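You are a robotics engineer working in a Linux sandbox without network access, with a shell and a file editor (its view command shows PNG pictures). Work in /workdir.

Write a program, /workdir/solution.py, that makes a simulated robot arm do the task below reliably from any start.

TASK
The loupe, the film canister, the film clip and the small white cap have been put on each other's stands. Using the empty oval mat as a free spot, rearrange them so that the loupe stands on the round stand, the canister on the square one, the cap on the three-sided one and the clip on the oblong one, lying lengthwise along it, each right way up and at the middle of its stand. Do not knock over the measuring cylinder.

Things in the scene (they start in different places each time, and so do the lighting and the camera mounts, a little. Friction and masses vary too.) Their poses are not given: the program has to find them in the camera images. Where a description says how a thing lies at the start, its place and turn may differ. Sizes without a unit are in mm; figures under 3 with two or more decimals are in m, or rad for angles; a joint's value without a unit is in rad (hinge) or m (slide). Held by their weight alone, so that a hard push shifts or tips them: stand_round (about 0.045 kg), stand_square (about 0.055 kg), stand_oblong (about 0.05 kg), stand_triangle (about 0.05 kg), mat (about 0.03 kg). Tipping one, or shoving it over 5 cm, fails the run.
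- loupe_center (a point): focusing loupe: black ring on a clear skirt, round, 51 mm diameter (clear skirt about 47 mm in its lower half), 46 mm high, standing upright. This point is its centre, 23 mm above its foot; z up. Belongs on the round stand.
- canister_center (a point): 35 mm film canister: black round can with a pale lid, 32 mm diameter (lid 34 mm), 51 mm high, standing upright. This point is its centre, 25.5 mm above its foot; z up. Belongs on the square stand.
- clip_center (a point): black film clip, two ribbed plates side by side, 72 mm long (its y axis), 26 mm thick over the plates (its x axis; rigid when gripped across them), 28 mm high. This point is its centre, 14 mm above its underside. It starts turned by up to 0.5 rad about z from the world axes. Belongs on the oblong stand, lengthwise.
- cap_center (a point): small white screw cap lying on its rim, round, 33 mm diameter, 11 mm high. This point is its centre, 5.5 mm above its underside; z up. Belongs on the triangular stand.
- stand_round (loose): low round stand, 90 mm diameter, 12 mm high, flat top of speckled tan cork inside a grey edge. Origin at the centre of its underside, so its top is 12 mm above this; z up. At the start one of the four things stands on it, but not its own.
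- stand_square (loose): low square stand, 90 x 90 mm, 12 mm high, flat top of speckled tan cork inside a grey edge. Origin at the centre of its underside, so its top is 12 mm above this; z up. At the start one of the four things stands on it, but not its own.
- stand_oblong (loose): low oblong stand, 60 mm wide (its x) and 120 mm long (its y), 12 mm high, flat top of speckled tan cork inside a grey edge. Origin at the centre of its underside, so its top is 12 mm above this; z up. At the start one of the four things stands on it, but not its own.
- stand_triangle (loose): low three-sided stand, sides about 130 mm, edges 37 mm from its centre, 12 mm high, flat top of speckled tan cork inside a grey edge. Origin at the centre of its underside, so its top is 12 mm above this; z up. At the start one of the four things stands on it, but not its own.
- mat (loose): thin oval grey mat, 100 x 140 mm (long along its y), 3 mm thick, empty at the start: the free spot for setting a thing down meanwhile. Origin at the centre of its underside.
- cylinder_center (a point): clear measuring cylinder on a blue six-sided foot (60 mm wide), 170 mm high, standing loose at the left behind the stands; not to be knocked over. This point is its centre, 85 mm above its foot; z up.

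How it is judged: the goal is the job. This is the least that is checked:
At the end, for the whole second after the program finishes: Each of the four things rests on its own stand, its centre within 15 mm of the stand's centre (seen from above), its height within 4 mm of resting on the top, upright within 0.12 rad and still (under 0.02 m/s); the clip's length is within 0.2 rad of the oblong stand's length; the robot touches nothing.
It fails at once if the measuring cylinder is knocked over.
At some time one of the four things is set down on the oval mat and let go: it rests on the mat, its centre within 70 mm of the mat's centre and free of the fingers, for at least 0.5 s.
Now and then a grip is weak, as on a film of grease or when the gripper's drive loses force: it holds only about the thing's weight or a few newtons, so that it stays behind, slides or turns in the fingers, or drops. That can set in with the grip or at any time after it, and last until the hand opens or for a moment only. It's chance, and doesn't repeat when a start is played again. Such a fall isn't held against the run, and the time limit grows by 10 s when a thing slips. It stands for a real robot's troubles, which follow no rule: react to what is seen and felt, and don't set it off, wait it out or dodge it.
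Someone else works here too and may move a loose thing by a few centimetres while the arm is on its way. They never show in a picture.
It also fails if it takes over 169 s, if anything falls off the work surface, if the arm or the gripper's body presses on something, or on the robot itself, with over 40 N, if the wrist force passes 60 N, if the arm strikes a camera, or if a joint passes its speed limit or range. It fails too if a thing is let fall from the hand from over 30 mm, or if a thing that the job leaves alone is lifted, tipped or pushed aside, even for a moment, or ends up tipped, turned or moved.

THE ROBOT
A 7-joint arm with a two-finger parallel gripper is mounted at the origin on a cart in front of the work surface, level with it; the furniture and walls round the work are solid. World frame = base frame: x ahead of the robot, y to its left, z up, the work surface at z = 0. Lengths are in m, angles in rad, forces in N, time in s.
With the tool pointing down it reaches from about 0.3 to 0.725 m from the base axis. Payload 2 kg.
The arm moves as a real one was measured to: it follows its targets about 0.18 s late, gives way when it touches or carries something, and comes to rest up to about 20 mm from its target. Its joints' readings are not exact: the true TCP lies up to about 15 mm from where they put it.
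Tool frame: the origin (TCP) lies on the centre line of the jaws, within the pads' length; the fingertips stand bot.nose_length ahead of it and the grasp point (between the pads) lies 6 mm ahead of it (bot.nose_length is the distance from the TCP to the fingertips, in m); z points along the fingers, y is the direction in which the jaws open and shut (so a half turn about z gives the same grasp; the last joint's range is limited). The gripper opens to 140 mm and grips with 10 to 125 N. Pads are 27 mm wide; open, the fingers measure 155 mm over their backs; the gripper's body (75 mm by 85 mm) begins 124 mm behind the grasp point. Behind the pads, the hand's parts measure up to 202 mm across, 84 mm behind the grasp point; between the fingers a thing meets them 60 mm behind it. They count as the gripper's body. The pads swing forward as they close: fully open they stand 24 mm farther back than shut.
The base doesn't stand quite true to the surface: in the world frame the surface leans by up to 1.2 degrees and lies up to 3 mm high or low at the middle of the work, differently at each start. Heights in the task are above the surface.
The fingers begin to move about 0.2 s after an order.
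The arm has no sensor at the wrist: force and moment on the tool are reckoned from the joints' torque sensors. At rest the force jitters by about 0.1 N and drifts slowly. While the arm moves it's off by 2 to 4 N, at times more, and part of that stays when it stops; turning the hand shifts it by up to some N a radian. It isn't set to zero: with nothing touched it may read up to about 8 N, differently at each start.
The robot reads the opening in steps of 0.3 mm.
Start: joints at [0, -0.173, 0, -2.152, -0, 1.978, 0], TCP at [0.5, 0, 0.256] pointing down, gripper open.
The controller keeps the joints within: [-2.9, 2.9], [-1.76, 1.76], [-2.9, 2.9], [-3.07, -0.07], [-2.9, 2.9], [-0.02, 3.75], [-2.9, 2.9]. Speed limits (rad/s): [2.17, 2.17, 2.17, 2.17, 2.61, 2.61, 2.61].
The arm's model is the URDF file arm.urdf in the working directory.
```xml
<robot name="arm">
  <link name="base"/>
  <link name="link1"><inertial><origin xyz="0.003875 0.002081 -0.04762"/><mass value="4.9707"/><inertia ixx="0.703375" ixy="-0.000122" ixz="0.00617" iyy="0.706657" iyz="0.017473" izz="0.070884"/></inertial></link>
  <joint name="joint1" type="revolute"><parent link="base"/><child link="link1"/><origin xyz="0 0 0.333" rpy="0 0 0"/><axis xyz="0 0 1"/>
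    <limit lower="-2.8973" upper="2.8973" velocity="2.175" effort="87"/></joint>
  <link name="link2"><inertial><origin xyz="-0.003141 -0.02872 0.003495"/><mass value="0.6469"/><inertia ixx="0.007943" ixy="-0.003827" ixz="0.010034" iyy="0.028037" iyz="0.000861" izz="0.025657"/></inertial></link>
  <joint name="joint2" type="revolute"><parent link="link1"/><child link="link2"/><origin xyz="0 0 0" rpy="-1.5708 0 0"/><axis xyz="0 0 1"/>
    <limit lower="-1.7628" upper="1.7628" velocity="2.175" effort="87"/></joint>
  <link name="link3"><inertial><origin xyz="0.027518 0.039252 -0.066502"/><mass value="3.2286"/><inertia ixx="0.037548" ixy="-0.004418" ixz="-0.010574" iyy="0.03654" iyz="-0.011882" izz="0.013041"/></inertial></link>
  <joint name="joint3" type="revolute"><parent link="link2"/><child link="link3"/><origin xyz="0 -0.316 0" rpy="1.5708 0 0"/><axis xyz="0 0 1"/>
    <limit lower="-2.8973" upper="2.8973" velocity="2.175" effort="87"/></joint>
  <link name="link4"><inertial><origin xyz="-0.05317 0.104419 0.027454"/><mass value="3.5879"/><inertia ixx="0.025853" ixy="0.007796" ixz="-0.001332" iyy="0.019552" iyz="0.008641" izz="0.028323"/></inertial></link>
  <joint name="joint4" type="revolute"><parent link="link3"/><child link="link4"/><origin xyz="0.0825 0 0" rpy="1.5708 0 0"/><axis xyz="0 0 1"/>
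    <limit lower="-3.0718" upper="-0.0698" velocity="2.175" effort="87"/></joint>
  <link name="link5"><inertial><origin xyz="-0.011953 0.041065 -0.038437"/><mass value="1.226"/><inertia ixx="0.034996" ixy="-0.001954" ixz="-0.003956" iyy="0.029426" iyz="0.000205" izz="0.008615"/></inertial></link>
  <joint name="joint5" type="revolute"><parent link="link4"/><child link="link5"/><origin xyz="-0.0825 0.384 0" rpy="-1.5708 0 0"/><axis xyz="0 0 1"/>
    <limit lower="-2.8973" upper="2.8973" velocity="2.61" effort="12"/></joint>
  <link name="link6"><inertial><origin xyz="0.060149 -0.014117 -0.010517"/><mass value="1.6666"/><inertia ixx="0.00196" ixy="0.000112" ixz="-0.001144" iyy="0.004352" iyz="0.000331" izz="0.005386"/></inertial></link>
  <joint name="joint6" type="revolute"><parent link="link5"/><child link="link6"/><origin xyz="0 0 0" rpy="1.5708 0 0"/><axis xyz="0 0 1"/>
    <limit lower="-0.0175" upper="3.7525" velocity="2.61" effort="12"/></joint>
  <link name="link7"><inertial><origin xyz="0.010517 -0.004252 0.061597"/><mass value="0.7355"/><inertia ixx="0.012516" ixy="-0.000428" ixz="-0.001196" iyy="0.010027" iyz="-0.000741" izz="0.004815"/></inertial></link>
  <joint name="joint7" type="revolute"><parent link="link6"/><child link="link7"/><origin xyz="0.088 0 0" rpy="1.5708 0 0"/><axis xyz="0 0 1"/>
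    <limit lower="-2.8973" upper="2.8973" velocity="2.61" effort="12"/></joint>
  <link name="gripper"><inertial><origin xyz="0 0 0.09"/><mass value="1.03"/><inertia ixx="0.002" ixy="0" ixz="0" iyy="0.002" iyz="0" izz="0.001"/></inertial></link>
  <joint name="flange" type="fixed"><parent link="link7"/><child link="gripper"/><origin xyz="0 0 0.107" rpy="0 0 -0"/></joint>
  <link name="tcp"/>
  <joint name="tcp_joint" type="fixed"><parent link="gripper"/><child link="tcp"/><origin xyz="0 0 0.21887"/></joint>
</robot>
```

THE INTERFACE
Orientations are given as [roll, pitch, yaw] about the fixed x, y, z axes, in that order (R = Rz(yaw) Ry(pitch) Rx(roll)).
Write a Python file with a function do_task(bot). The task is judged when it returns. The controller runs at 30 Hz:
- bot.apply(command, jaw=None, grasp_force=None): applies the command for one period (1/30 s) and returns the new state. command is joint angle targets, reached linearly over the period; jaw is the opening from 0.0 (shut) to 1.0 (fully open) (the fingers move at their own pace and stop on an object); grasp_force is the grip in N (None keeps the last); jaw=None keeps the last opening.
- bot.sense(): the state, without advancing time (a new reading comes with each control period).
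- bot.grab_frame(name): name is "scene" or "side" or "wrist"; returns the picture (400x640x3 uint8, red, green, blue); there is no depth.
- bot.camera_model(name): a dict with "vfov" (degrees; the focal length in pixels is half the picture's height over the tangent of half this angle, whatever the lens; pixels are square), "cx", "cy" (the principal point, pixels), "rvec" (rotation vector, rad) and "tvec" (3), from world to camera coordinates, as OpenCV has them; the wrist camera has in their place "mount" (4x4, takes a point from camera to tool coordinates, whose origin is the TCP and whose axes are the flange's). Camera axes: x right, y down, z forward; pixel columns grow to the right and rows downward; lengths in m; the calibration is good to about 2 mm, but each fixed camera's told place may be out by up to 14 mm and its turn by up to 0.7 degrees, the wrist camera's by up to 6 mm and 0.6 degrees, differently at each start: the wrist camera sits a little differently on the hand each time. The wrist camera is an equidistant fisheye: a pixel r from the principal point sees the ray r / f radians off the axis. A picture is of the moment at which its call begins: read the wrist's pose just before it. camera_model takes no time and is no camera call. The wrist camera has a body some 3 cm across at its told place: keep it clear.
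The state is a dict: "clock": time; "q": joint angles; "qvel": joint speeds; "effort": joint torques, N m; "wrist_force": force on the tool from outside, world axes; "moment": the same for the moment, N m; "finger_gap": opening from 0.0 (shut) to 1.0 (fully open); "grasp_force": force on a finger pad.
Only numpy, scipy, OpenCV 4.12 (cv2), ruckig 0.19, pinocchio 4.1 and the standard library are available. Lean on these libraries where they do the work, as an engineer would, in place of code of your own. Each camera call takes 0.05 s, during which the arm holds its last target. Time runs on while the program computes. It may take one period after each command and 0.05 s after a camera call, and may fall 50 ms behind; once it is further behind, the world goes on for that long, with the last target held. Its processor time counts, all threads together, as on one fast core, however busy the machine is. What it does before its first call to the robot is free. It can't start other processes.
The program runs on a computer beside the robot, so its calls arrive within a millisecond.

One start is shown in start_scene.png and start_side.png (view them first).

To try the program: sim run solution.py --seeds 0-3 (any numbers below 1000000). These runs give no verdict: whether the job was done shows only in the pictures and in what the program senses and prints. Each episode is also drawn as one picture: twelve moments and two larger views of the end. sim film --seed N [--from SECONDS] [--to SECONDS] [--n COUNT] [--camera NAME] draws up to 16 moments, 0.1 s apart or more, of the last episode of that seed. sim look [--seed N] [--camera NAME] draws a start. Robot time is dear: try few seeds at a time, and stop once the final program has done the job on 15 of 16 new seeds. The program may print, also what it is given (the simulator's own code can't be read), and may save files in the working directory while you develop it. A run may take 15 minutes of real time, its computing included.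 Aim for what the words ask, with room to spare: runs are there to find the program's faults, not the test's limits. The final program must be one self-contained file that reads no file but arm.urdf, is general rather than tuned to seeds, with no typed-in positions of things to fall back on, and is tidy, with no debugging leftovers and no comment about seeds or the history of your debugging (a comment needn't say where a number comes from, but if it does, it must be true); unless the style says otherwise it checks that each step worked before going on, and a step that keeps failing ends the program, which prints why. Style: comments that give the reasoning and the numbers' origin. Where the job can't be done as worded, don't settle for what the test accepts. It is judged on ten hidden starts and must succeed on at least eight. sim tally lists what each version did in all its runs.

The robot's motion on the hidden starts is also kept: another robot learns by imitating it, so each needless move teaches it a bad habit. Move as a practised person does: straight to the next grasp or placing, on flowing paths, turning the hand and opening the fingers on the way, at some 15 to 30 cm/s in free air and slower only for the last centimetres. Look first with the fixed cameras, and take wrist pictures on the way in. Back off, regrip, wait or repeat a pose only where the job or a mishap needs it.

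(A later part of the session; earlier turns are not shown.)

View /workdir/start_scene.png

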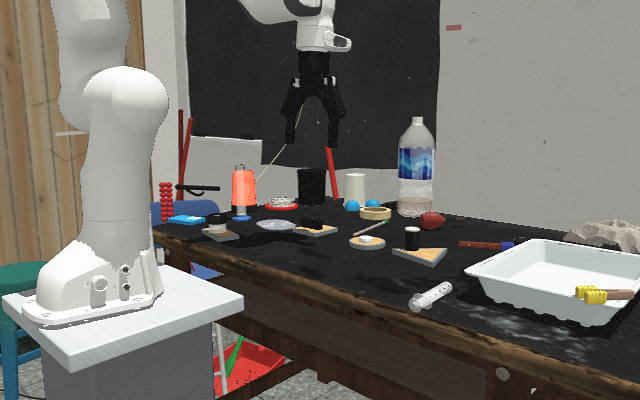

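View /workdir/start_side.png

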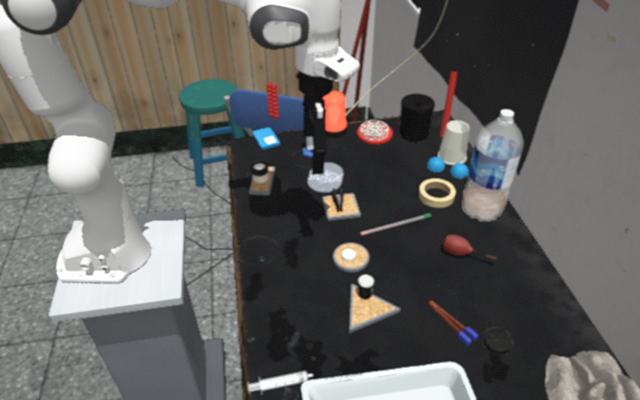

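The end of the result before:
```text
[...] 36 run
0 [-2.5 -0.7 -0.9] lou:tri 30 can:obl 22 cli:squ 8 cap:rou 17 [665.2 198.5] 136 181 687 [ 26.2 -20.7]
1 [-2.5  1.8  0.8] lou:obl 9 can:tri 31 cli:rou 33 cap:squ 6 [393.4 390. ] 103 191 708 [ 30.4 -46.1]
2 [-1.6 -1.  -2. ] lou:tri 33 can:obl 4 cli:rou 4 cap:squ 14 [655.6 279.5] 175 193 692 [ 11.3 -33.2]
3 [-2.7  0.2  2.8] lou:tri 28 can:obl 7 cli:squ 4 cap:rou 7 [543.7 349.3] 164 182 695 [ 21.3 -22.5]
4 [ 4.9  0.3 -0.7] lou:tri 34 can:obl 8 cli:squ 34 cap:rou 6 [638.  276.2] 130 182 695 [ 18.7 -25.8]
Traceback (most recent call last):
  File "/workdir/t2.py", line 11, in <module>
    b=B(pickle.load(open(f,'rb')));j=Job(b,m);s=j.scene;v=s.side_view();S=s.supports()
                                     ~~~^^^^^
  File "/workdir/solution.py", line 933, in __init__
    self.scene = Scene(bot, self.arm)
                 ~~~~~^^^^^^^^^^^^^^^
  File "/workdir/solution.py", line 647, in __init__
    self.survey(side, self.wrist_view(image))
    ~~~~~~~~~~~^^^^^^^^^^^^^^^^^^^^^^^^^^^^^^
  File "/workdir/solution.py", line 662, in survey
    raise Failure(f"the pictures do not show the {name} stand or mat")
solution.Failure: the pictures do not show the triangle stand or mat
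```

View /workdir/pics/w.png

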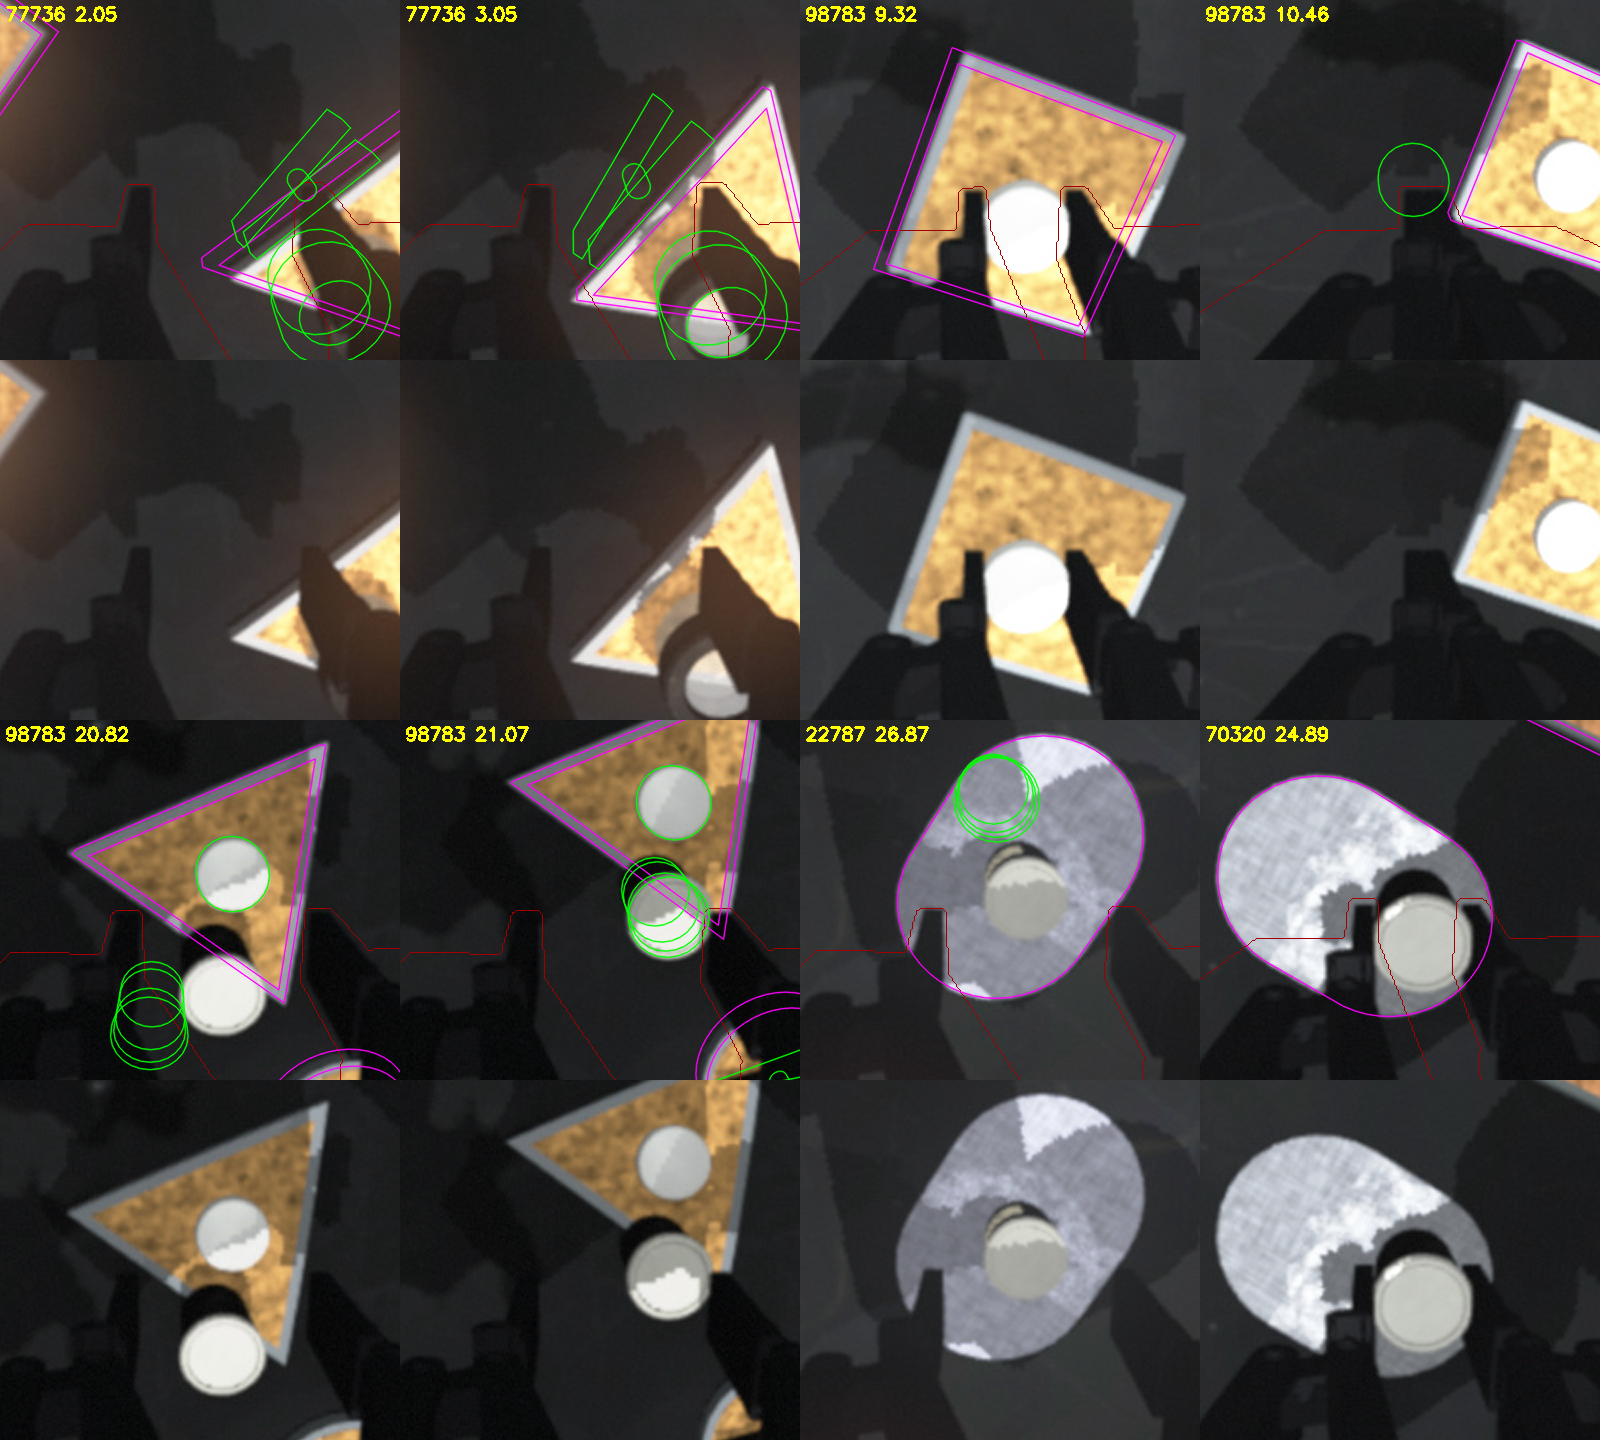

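```bash
cd /workdir; python3 - <<'E'
from ed import *
with Ed() as e:
    e.r("    return pin.SE3(rot(fine[3]), shift + fine[:3]).inverse().homogeneous @ mount\n",'''    mount = pin.SE3(rot(fine[3]), shift + fine[:3]).inverse().homogeneous @ mount
    # Touching the supports showed the fingertips 2 to 4 mm further off than this fit has them.
    mount[:3, 3] *= 1.015
    return mount
''')
    e.span("def blobs(","\n\ndef assign",'''def blobs(views, colour, size, count):
    """The clearest spots of a colour, of about this size, in the work area."""
    peaks = []
    for view in views:
        patch = Patch(view, np.array([0.22, -0.56]), np.array([120, 224]), 0.01, 0.005)
        share = colours(patch.sample()[0], patch.step)[..., colour]
        sigma = size / 4 / patch.step
        response = gaussian_filter(share, sigma) - gaussian_filter(share, 2 * sigma)
        tops = (response == maximum_filter(response, int(4 * sigma) | 1)) & (response > 0.02)
        peaks += [(response[row, col], *(patch.corner + patch.step * np.r_[col, row]))
                  for row, col in np.argwhere(tops)]
    spots = []
    for _, x, y in sorted(peaks, reverse=True):
        # One body may give several peaks: one in each view, or on each side of a thing on it.
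        if in_work_area((x, y)) and all(distance((x, y), spot) > 1.2 * size for spot in spots):
            spots.append(np.array([x, y, 0]))
    return spots[:count]
''')
    e.r("blobs(side, CORK, 0.08, 5)","blobs(views, CORK, 0.08, 6)");e.r("blobs(side, PALE, 0.12, 2)","blobs(views, PALE, 0.12, 2)")
    e.r("blobs(side, BLUE, 0.06, 2) + blobs(wrist, BLUE, 0.06, 2)","blobs(views, BLUE, 0.06, 3)")
    e.r("        # The swells, in pixels, start near where the filter settled in trial runs.\n","        # The joints' errors, and the swells in pixels, start near where the filter settled in\n        # trial runs.\n        self.estimate[:7] = [0, -0.006, 0.003, -0.003, 0.03, -0.014, 0.004]\n")
    e.r("[1e-4, 0.01, 0.015, 0.015, 0.025, 0.025, 0.03,","[1e-4, 0.01, 0.01, 0.01, 0.02, 0.02, 0.02,")
s=open('t2.py').read()
s=s.replace("j=Job(b,m);","\n    try:j=Job(b,m)\n    except Failure as x:print(i,x);O.append(b.d['side'][110:360,220:450]);continue\n    ").replace("));\n","))\n")
open('t2.py','w').write(s)
E
timeout 300 python3 t2.py
```

View /workdir/pics/w.png

```text
0 [-3.7 -0.4 -4.3] lou:tri 31 can:obl 22 cli:squ 8 cap:rou 13 [657.1 215.3] 144 181 674 [17.6 -3.9]
1 [-3.7  2.1 -2.6] lou:obl 8 can:tri 31 cli:rou 21 cap:squ 9 [531.7 270. ] 141 192 709 [ 19.5 -27.6]
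2 [-2.7 -0.8 -5.4] lou:tri 34 can:obl 4 cli:rou 7 cap:squ 15 [646.  298.1] 170 193 676 [  1.6 -14.7]
3 [-3.9  0.4 -0.5] lou:tri 29 can:obl 2 cli:squ 4 cap:rou 10 [543.3 374.4] 174 182 694 [13.7 -5.3]
4 [ 3.8  0.6 -4.1] lou:tri 34 can:obl 9 cli:squ 24 cap:rou 7 [628.7 293.9] 129 183 691 [10.  -8.6]
5 the pictures do not show the triangle stand or mat
6 [-3.8 -0.2 -0.2] lou:tri 22 can:obl 18 cli:squ 8 cap:rou 11 [582.4 309.5] 187 148 686 [ 9.3 14.9]
7 [-3.6 -3.4 -4.3] lou:tri 36 can:obl 5 cli:rou 3 cap:squ 10 [424.4 390.7] 268 123 716 [17.2  4.7]
8 [-1.6 -2.2 -0.3] lou:obl 7 can:tri 10 cli:rou 4 cap:squ 5 [394.1 430. ] 204 181 724 [13.1 -9.3]
9 [-5.9  0.8  0.7] lou:tri 11 can:obl 21 cli:squ 3 cap:rou 12 [622.8 341.5] 207 150 602 [  1.9 -21.5]
10 [ 2.6 -3.1 -4.1] lou:tri 12 can:obl 13 cli:rou 5 cap:squ 11 [593.6 281.3] 130 143 684 [-0.3  0.8]
11 [ 2.8  3.  -0. ] lou:tri 32 can:obl 7 cli:squ 6 cap:rou 5 [352.6 427.9] 146 215 673 [ 1.3 -5.2]
12 [-0.1 -3.9 -3.6] lou:Non -1 can:tri 27 cli:rou 18 cap:squ 10 [571.7 334.1] 164 152 815 [18.2 11.1]
13 [ 4.2  0.5 -1.2] lou:obl 6 can:tri 34 cli:squ 10 cap:rou 10 [533.8 436.8] 274 154 672 [12.8  3.1]
14 [-0.8  1.2 -0.2] lou:tri 34 can:obl 6 cli:rou 9 cap:squ 16 [649.8 301.1] 121 133 714 [ 17.7 -20. ]
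15 [-5.1 -1.  -1.3] lou:obl 5 can:tri 33 cli:squ 8 cap:rou 11 [579.6 326.2] 144 174 716 [16.5 13.7]
16 [-1.   1.1 -1.4] lou:obl 3 can:tri 24 cli:squ 10 cap:rou 5 [574.6 308.7] 163 155 720 [ 2.2 -2.1]
17 [ 2.4 -1.3 -7.7] lou:obl 5 can:tri 34 cli:rou 1 cap:squ 12 [510.5 329.7] 167 162 715 [-9.4  2.8]
18 [-3.2 -5.  -1.2] lou:tri 34 can:obl 6 cli:rou 6 cap:squ 4 [363.4 407.8] 158 163 658 [1.6 9.5]
19 [-1.8 -3.  -7.5] lou:tri 26 can:obl 4 cli:squ 11 cap:rou 12 [520.1 411.4] 137 196 660 [  0.7 -18.1]
20 [-2.8 -3.2 -5.1] lou:tri 27 can:obl 8 cli:squ 8 cap:rou 6 [406.  407.8] 169 163 714 [ 3.3 -4.2]
21 [-3.2 -1.8 -0.4] lou:obl 8 can:tri 25 cli:squ 8 cap:rou 6 [396.4 429.1] 296 148 716 [17.7  2.3]
22 [-1.7  0.9  2.4] lou:obl 9 can:tri 33 cli:rou 1 cap:squ 6 [429.7 427.4] 240 166 710 [ -6.7 -17.9]
23 [-0.4  0.6 -4.1] lou:tri 32 can:obl 22 cli:squ 15 cap:rou 10 [560.8 339.8] 108 157 709 [10.1  0.1]
24 [ 1.2  5.2 -0.9] lou:tri 31 can:obl 24 cli:rou 2 cap:squ 19 [624.1 225.6] 114 151 668 [  2.8 -20.3]
25 [ 4.2 -4.1 -3.1] lou:tri 33 can:obl 8 cli:squ 10 cap:rou 11 [516.  387.4] 123 223 718 [-2.5 -3.2]
26 [-4.3 -0.7  0.6] lou:obl 4 can:rou 34 cli:squ 3 cap:tri 29 [608.5 199.4] 126 188 643 [-2.1 12.8]
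27 [ 3.  -1.3  0.5] lou:obl 47 can:tri 30 cli:rou 9 cap:squ 11 [528.1 420. ] 142 188 821 [ 1.4 23.6]
28 [ 0.2 -0.7 -6.8] lou:obl 6 can:tri 3 cli:rou 11 cap:squ 15 [545.8 391.4] 179 154 714 [12.1  0.8]
29 [-1.8 -1.4  0. ] lou:obl 1 can:tri 21 cli:squ 4 cap:rou 11 [660.  295.5] 216 143 650 [-8.1 -8.4]
30 [-0.1  2.8 -0.9] lou:tri 35 can:obl 28 cli:rou 4 cap:squ 19 [561.1 323.8] 107 139 605 [-0.9  9.8]
31 [-1.  -0.9  0.4] lou:obl 7 can:tri 41 cli:rou 10 cap:squ 8 [603.  314.8] 221 143 719 [-4.3 11.7]
32 [-5.8  0.3 -2.4] lou:obl 6 can:tri 36 cli:squ 4 cap:rou 10 [615.4 256.3] 233 113 711 [ -7.5 -14. ]
33 [ 2.8 -4.7 -4.8] lou:obl 3 can:tri 37 cli:squ 4 cap:rou 10 [685.3 219.7] 129 182 639 [-5.  -8.5]
34 [ 1.5 -1.1 -6.6] lou:tri 25 can:obl 8 cli:rou 29 cap:squ 7 [364.3 415. ] 266 24 700 [ 7.3 30.8]
35 [-2.1  0.1 -1.2] lou:obl 6 can:tri 38 cli:rou 47 cap:squ 7 [583.4 319. ] 115 171 725 [-7.7 -7.1]
36 [-4.8 -1.5 -5.8] lou:obl 8 can:tri 28 cli:squ 9 cap:rou 6 [518.6 347.6] 156 124 581 [-13.3 -14.9]
37 [-2.4  0.1 -5.4] lou:obl 10 can:tri 19 cli:squ 1 cap:rou 15 [588.5 330. ] 130 163 704 [-6.8 12.1]
38 [ 1.6 -0.2 -7.4] lou:obl 5 can:tri 36 cli:rou 2 cap:squ 12 [394.4 440.1] 318 137 704 [-5.9 -2.8]
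39 [ 0.1 -0.7 -0.2] lou:rou 30 can:tri 37 cli:obl 38 cap:squ 7 [432.  393.7] 150 153 714 [ 6.4 13.6]
40 [ 1.   4.4 -0.7] lou:tri 36 can:obl 6 cli:squ 4 cap:rou 3 [641.4 194.6] 200 124 706 [-0.4 10.8]
41 [-0.7 -2.8 -3.7] lou:tri 31 can:obl 6 cli:squ 13 cap:rou 12 [546.4 408.6] 136 193 665 [-11.1  -0.6]
42 [-3.7  4.7 -3. ] lou:tri 30 can:obl 23 cli:squ 20 cap:rou 11 [583.3 309.9] 123 156 718 [ 1.6 12.1]
```

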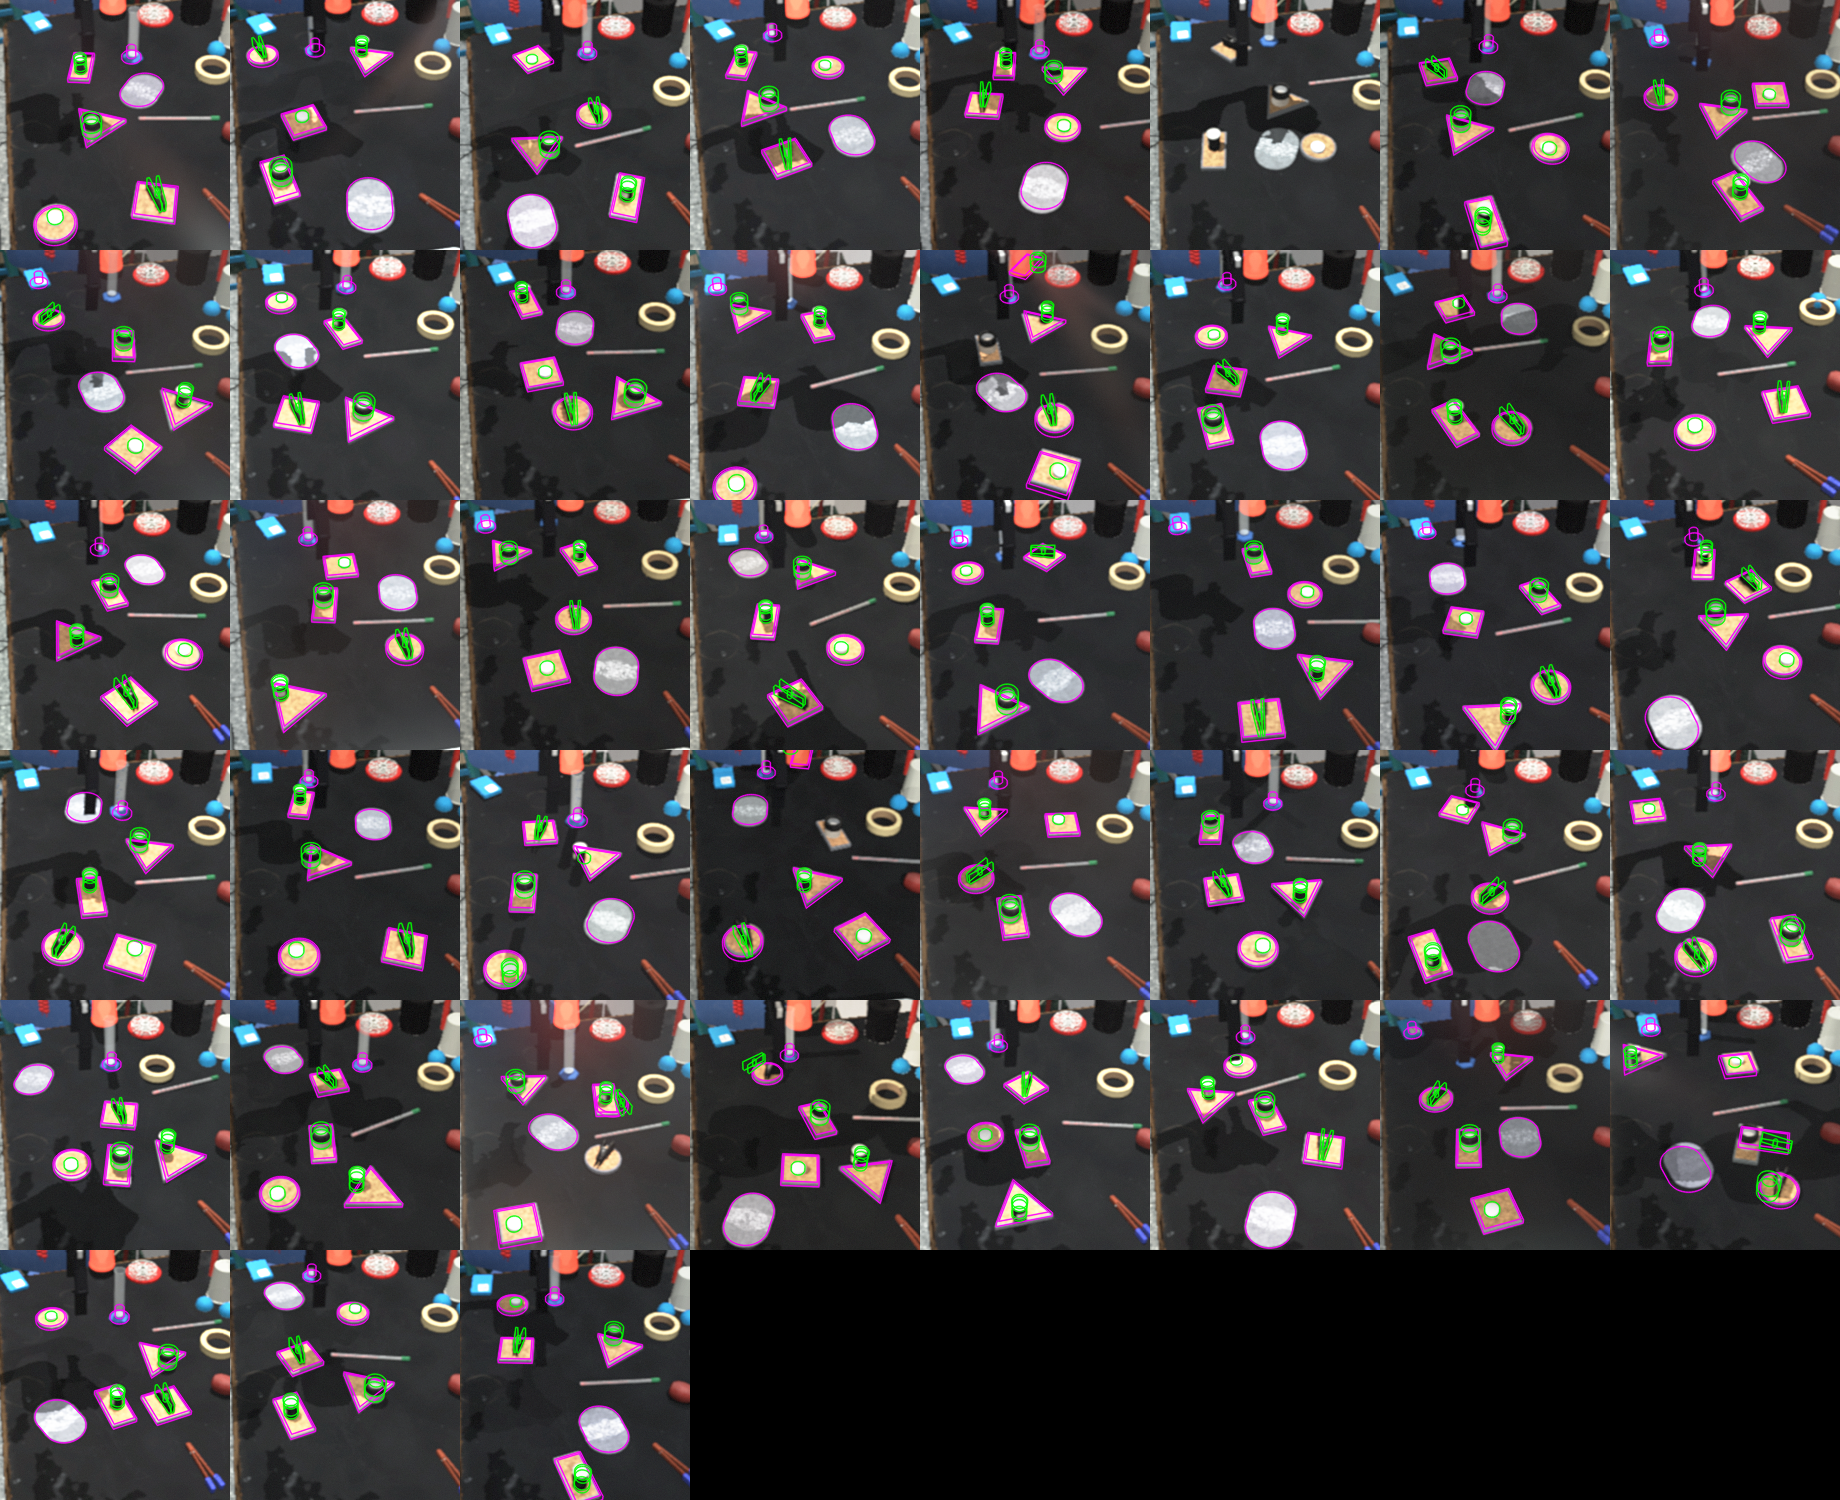

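```bash
cd /workdir; python3 - <<'E'
from ed import *
with Ed() as e:
    e.span("    cork = (ramp(","    rest = 1",'''    cork = (ramp((np.minimum(red, green) - blue) / (green + 10), 0.08, 0.17) * plain
            * ramp(red, 62, 88) * ramp(red / (green + 1), 1.7, 1.5))  # tan, but not orange
    azure = (ramp((blue - green) / (blue + 10), 0.12, 0.22) * ramp(blue, 70, 100)
             * ramp((green - red) / (abs(blue - red) + 1), 0.52, 0.44))  # blue, but not cyan
''')
    e.r("    gain[..., DARK] -= edges\n","    gain[..., DARK] -= edges\n    gain[..., CORK] += 0.6 * shares[..., DARK] * step ** 2  # black things may stand on cork\n")
    e.span("def assign(","def clearest",'''def assign(names, spots, matches):
    """Give each name one of the spots, so that together they explain the most and no two
    overlap. `matches(name, spot)` gives one match for each view; those chosen are returned."""
    table = [[matches(name, spot) for spot in spots] for name in names]
    choices = [[row[i] for row, i in zip(table, order)]
               for order in permutations(range(len(spots)), len(names))]
    for choice in sorted(choices, key=lambda choice: -sum(m.score for ms in choice for m in ms)):
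        places = [clearest(ms).body.foot for ms in choice]
        if (all(map(in_work_area, places))
                and all(distance(a, b) > 0.06 for a, b in combinations(places, 2))):
            return dict(zip(names, choice))
    raise Failure(f"the pictures do not show all of these: {', '.join(names)}")


''')
    e.r("from scipy.optimize import linear_sum_assignment\n","")
    e.r("from itertools import cycle, product","from itertools import combinations, cycle, permutations, product, repeat")
    e.span("        found = assign(views, list(HOME.values())","        shifts = [b.body",'''
        def on_table(name, spot):
            body = Body(name, spot)
            return [match(view, body, 0.045, all_turns(body), step=0.003) for view in views]

        def on_stand(name, stand):
            """Each view's own fit of the stand is used, as the two differ by a centimetre."""
            stands = [m.body for m in found[stand]]
            things = [Body(name, s.foot + [0, 0, s.height]) for s in stands]
            return [match(view, thing, 0.04, all_turns(thing, 0.26), [s], step=0.0025)
                    for view, thing, s in zip(views, things, stands)]

        found = assign(HOME.values(), blobs(views, CORK, 0.08, 6), on_table)
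        found |= assign(["mat"], blobs(views, PALE, 0.12, 2), on_table)
''')
    e.span("        side.pose[:3, 3] += self.side_shift","        for name in sorted(SUPPORTS",'''        found |= assign(HOME, HOME.values(), on_stand)
        found |= assign(["cylinder"], blobs(views, BLUE, 0.06, 3), on_table)

        for name, pair in found.items():
            pair[0].body.foot += self.side_shift
            best = clearest(pair)
            if best.quality < 0.1:
                raise Failure(f"the pictures do not show this: {name}")
            if name in SUPPORTS:
                self.estimate[self.slots[name][:3]] = *best.body.foot[:2], best.body.yaw
            elif name in HOME:
                self.things[name] = best.body
            else:
                self.cylinder = best.body
''')
    e.r("        self.things = {}   # those not in the hand\n","        self.things = {}  # those not in the hand\n        self.cylinder = None\n")
s=open('t2.py').read()
s=s.replace("class B:","""import solution
_a=solution.assign
def asg(names,spots,f):
    T={}
    def g(n,s):r=f(n,s);T.setdefault(n,[]).append(sum(m.score for m in r));return r
    r=_a(names,spots,g);S=sorted(sum(T[n][i] for n,i in zip(names,o)) for o in permutations(range(len(spots)),len(names)))
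    print('[%.0f q%.2f]'%((S[-1]-([0]+S)[-2])*1e6,min(clearest(p).quality for p in r.values())),end='');return r
solution.assign=asg
class B:""").replace("E[:3,3]*1e3,","").replace(",s.side_shift[:2]*1e3","")
open('t2.py','w').write(s)
E
time timeout 300 python3 t2.py
```

View /workdir/pics/w.png

```text
[4084 q0.56][28153 q0.99][2206 q0.53][2305 q0.85]0 lou:tri 31 can:obl 23 cli:squ 7 cap:rou 13 [656.1 214.7] 144 181 674
[5139 q0.41][13347 q1.00][1819 q0.41][1682 q0.76]1 lou:obl 8 can:tri 31 cli:rou 22 cap:squ 8 [531.8 270.2] 141 192 708
[5051 q0.57][24809 q0.99][2767 q0.54][2043 q0.88]2 lou:tri 34 can:obl 4 cli:rou 8 cap:squ 14 [646.  298.6] 170 193 675
[4482 q0.57][2744 q1.00][3470 q0.53][2204 q0.85]3 lou:tri 29 can:obl 2 cli:squ 4 cap:rou 5 [543.4 374.5] 174 182 694
[3148 q0.56][10334 q1.00][2200 q0.15][2094 q0.89]4 lou:tri 35 can:obl 10 cli:squ 25 cap:rou 7 [628.9 294. ] 130 183 690
[2870 q0.26][7740 q0.90][1724 q0.55][1770 q0.77]5 lou:tri 6 can:obl 6 cli:squ 5 cap:rou 11 [628.9 338.8] 113 98 684
[3225 q0.54][11375 q0.99][1677 q0.66][1334 q0.63]6 lou:tri 21 can:obl 17 cli:squ 9 cap:rou 10 [580.5 306.8] 184 148 686
[4935 q0.62][5514 q0.99][1982 q0.52][1219 q0.72]7 lou:tri 36 can:obl 7 cli:rou 3 cap:squ 8 [549.5 273.6] 207 122 717
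[4718 q0.51][26060 q0.94][2467 q0.61][1159 q0.89]8 lou:obl 8 can:tri 10 cli:rou 3 cap:squ 4 [622.6 328.4] 235 181 724
[4811 q0.55][13567 q0.99][2398 q0.26][1977 q0.90]9 lou:tri 11 can:obl 21 cli:squ 8 cap:rou 12 [622.7 340.8] 205 150 603
[4307 q0.53][15520 q0.99][2549 q0.47][1700 q0.83]10 lou:tri 12 can:obl 14 cli:rou 6 cap:squ 11 [594.1 281.5] 130 143 684
[4151 q0.60][10103 q0.98][1971 q0.54][1225 q0.79]11 lou:tri 29 can:obl 7 cli:squ 6 cap:rou 5 [570.2 323.5] 147 215 673
[416 q0.33][15077 q0.99][1725 q0.27][1157 q0.81]12 lou:obl 5 can:tri 27 cli:rou 20 cap:squ 10 [570.5 329.7] 162 154 658
[4951 q0.45][21388 q1.00][2815 q0.61][2439 q0.86]13 lou:obl 8 can:tri 38 cli:squ 10 cap:rou 10 [531.2 436.6] 273 154 672
[4238 q0.51][5122 q0.99][1903 q0.56][2046 q0.88]14 lou:tri 35 can:obl 6 cli:rou 5 cap:squ 16 [649.5 300.9] 121 133 714
[2213 q0.48][11158 q1.00][2632 q0.13][1362 q0.79]15 lou:obl 5 can:tri 37 cli:squ 10 cap:rou 11 [576.9 323.5] 142 173 716
[3589 q0.57][9468 q1.00][1658 q0.43][1357 q0.79]16 lou:obl 3 can:tri 24 cli:squ 12 cap:rou 5 [578.4 307.8] 159 155 719
[3564 q0.49][7450 q1.00][2877 q0.43][1726 q0.74]17 lou:obl 5 can:tri 33 cli:rou 1 cap:squ 12 [513.3 329. ] 165 162 715
[5371 q0.49][750 q0.99][1738 q0.42][1281 q0.76]18 lou:tri 37 can:obl 6 cli:rou 6 cap:squ 4 [560.1 401.9] 208 163 659
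[4427 q0.54][11315 q0.99][1542 q0.51][2189 q0.79]19 lou:tri 25 can:obl 3 cli:squ 11 cap:rou 12 [520.  414.1] 139 196 660
[3655 q0.42][6440 q1.00][2800 q0.60][1238 q0.70]20 lou:tri 26 can:obl 7 cli:squ 9 cap:rou 6 [539.5 305.6] 115 163 713
[4506 q0.41][22299 q0.99][1731 q0.54][1296 q0.86]21 lou:obl 8 can:tri 25 cli:squ 7 cap:rou 7 [596.7 352.1] 137 148 716
[4853 q0.52][23197 q1.00][2345 q0.49][1268 q0.72]22 lou:obl 8 can:tri 41 cli:rou 1 cap:squ 7 [532.3 369.4] 192 166 710
[3800 q0.51][12410 q1.00][756 q0.56][1195 q0.74]23 lou:tri 36 can:obl 20 cli:squ 14 cap:rou 10 [559.9 339.2] 109 157 710
[5169 q0.61][6559 q1.00][2741 q0.49][2069 q0.85]24 lou:tri 31 can:obl 25 cli:rou 3 cap:squ 15 [624.2 226.9] 114 151 668
[4347 q0.60][19526 q1.00][3008 q0.33][2132 q0.77]25 lou:tri 35 can:obl 12 cli:squ 13 cap:rou 11 [516.2 388.2] 119 223 718
[5701 q0.56][3543 q1.00][622 q0.41][2377 q0.90]26 lou:obl 6 can:tri 43 cli:squ 3 cap:rou 11 [608.6 199.4] 125 188 643
[549 q0.41][16567 q0.99][1326 q0.39][1961 q0.68]27 lou:obl 3 can:tri 28 cli:rou 18 cap:squ 11 [527.8 415. ] 186 192 705
[3889 q0.47][1226 q1.00][2999 q0.72][1724 q0.79]28 lou:obl 6 can:tri 3 cli:rou 12 cap:squ 15 [547.3 392.2] 181 154 714
[5627 q0.45][13189 q0.99][1959 q0.44][2173 q0.92]29 lou:obl 1 can:tri 21 cli:squ 3 cap:rou 11 [660.5 294.4] 215 144 649
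[4038 q0.59][14403 q0.99][2689 q0.68][1325 q0.76]30 lou:tri 36 can:obl 28 cli:rou 5 cap:squ 19 [561.1 324. ] 107 139 605
[3621 q0.34][13820 q0.99][2561 q0.42][1501 q0.83]31 lou:obl 7 can:tri 41 cli:rou 5 cap:squ 8 [598.4 308.7] 214 143 720
[1052 q0.57][24961 q1.00][1595 q0.44][2191 q0.92]32 lou:obl 6 can:tri 35 cli:squ 5 cap:rou 10 [615.7 256.3] 233 113 712
[4613 q0.47][27422 q0.99][2607 q0.57][2012 q0.88]33 lou:obl 4 can:tri 38 cli:squ 4 cap:rou 9 [685.2 220. ] 129 182 640
[1017 q0.49][15050 q0.99][2082 q0.49][1711 q0.75]34 lou:tri 24 can:obl 12 cli:rou 14 cap:squ 9 [604.  209.4] 142 154 689
[5249 q0.69][22089 q1.00][1652 q0.05][1996 q0.88]35 the pictures do not show this: clip
[4320 q0.46][25596 q0.99][3196 q0.20][1937 q0.79]36 lou:obl 8 can:tri 28 cli:squ 8 cap:rou 6 [521.2 350.6] 160 124 581
[3217 q0.50][15050 q1.00][2141 q0.10][1991 q0.85]37 the pictures do not show this: clip
[5281 q0.55][16170 q0.99][2549 q0.57][1334 q0.50]38 lou:obl 4 can:tri 40 cli:rou 2 cap:squ 10 [541.5 251.6] 93 137 704
[3806 q0.27][14853 q0.97][2224 q0.21][1108 q0.85]39 lou:obl 8 can:tri 42 cli:rou 9 cap:squ 7 [585.2 348.4] 178 147 714
[3669 q0.50][12315 q0.99][1696 q0.49][2809 q0.85]40 lou:tri 35 can:obl 6 cli:squ 5 cap:rou 3 [640.7 194.9] 199 123 706
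[3845 q0.62][23827 q1.00][2407 q0.44][1337 q0.79]41 lou:tri 32 can:obl 6 cli:squ 10 cap:rou 11 [548.3 409.2] 137 193 665
[5867 q0.64][2793 q1.00][2362 q0.30][2344 q0.76]42 lou:tri 36 can:obl 23 cli:squ 21 cap:rou 12 [583.3 308.4] 123 157 720

real	0m35.619s
user	0m35.540s
sys	0m0.490s
```

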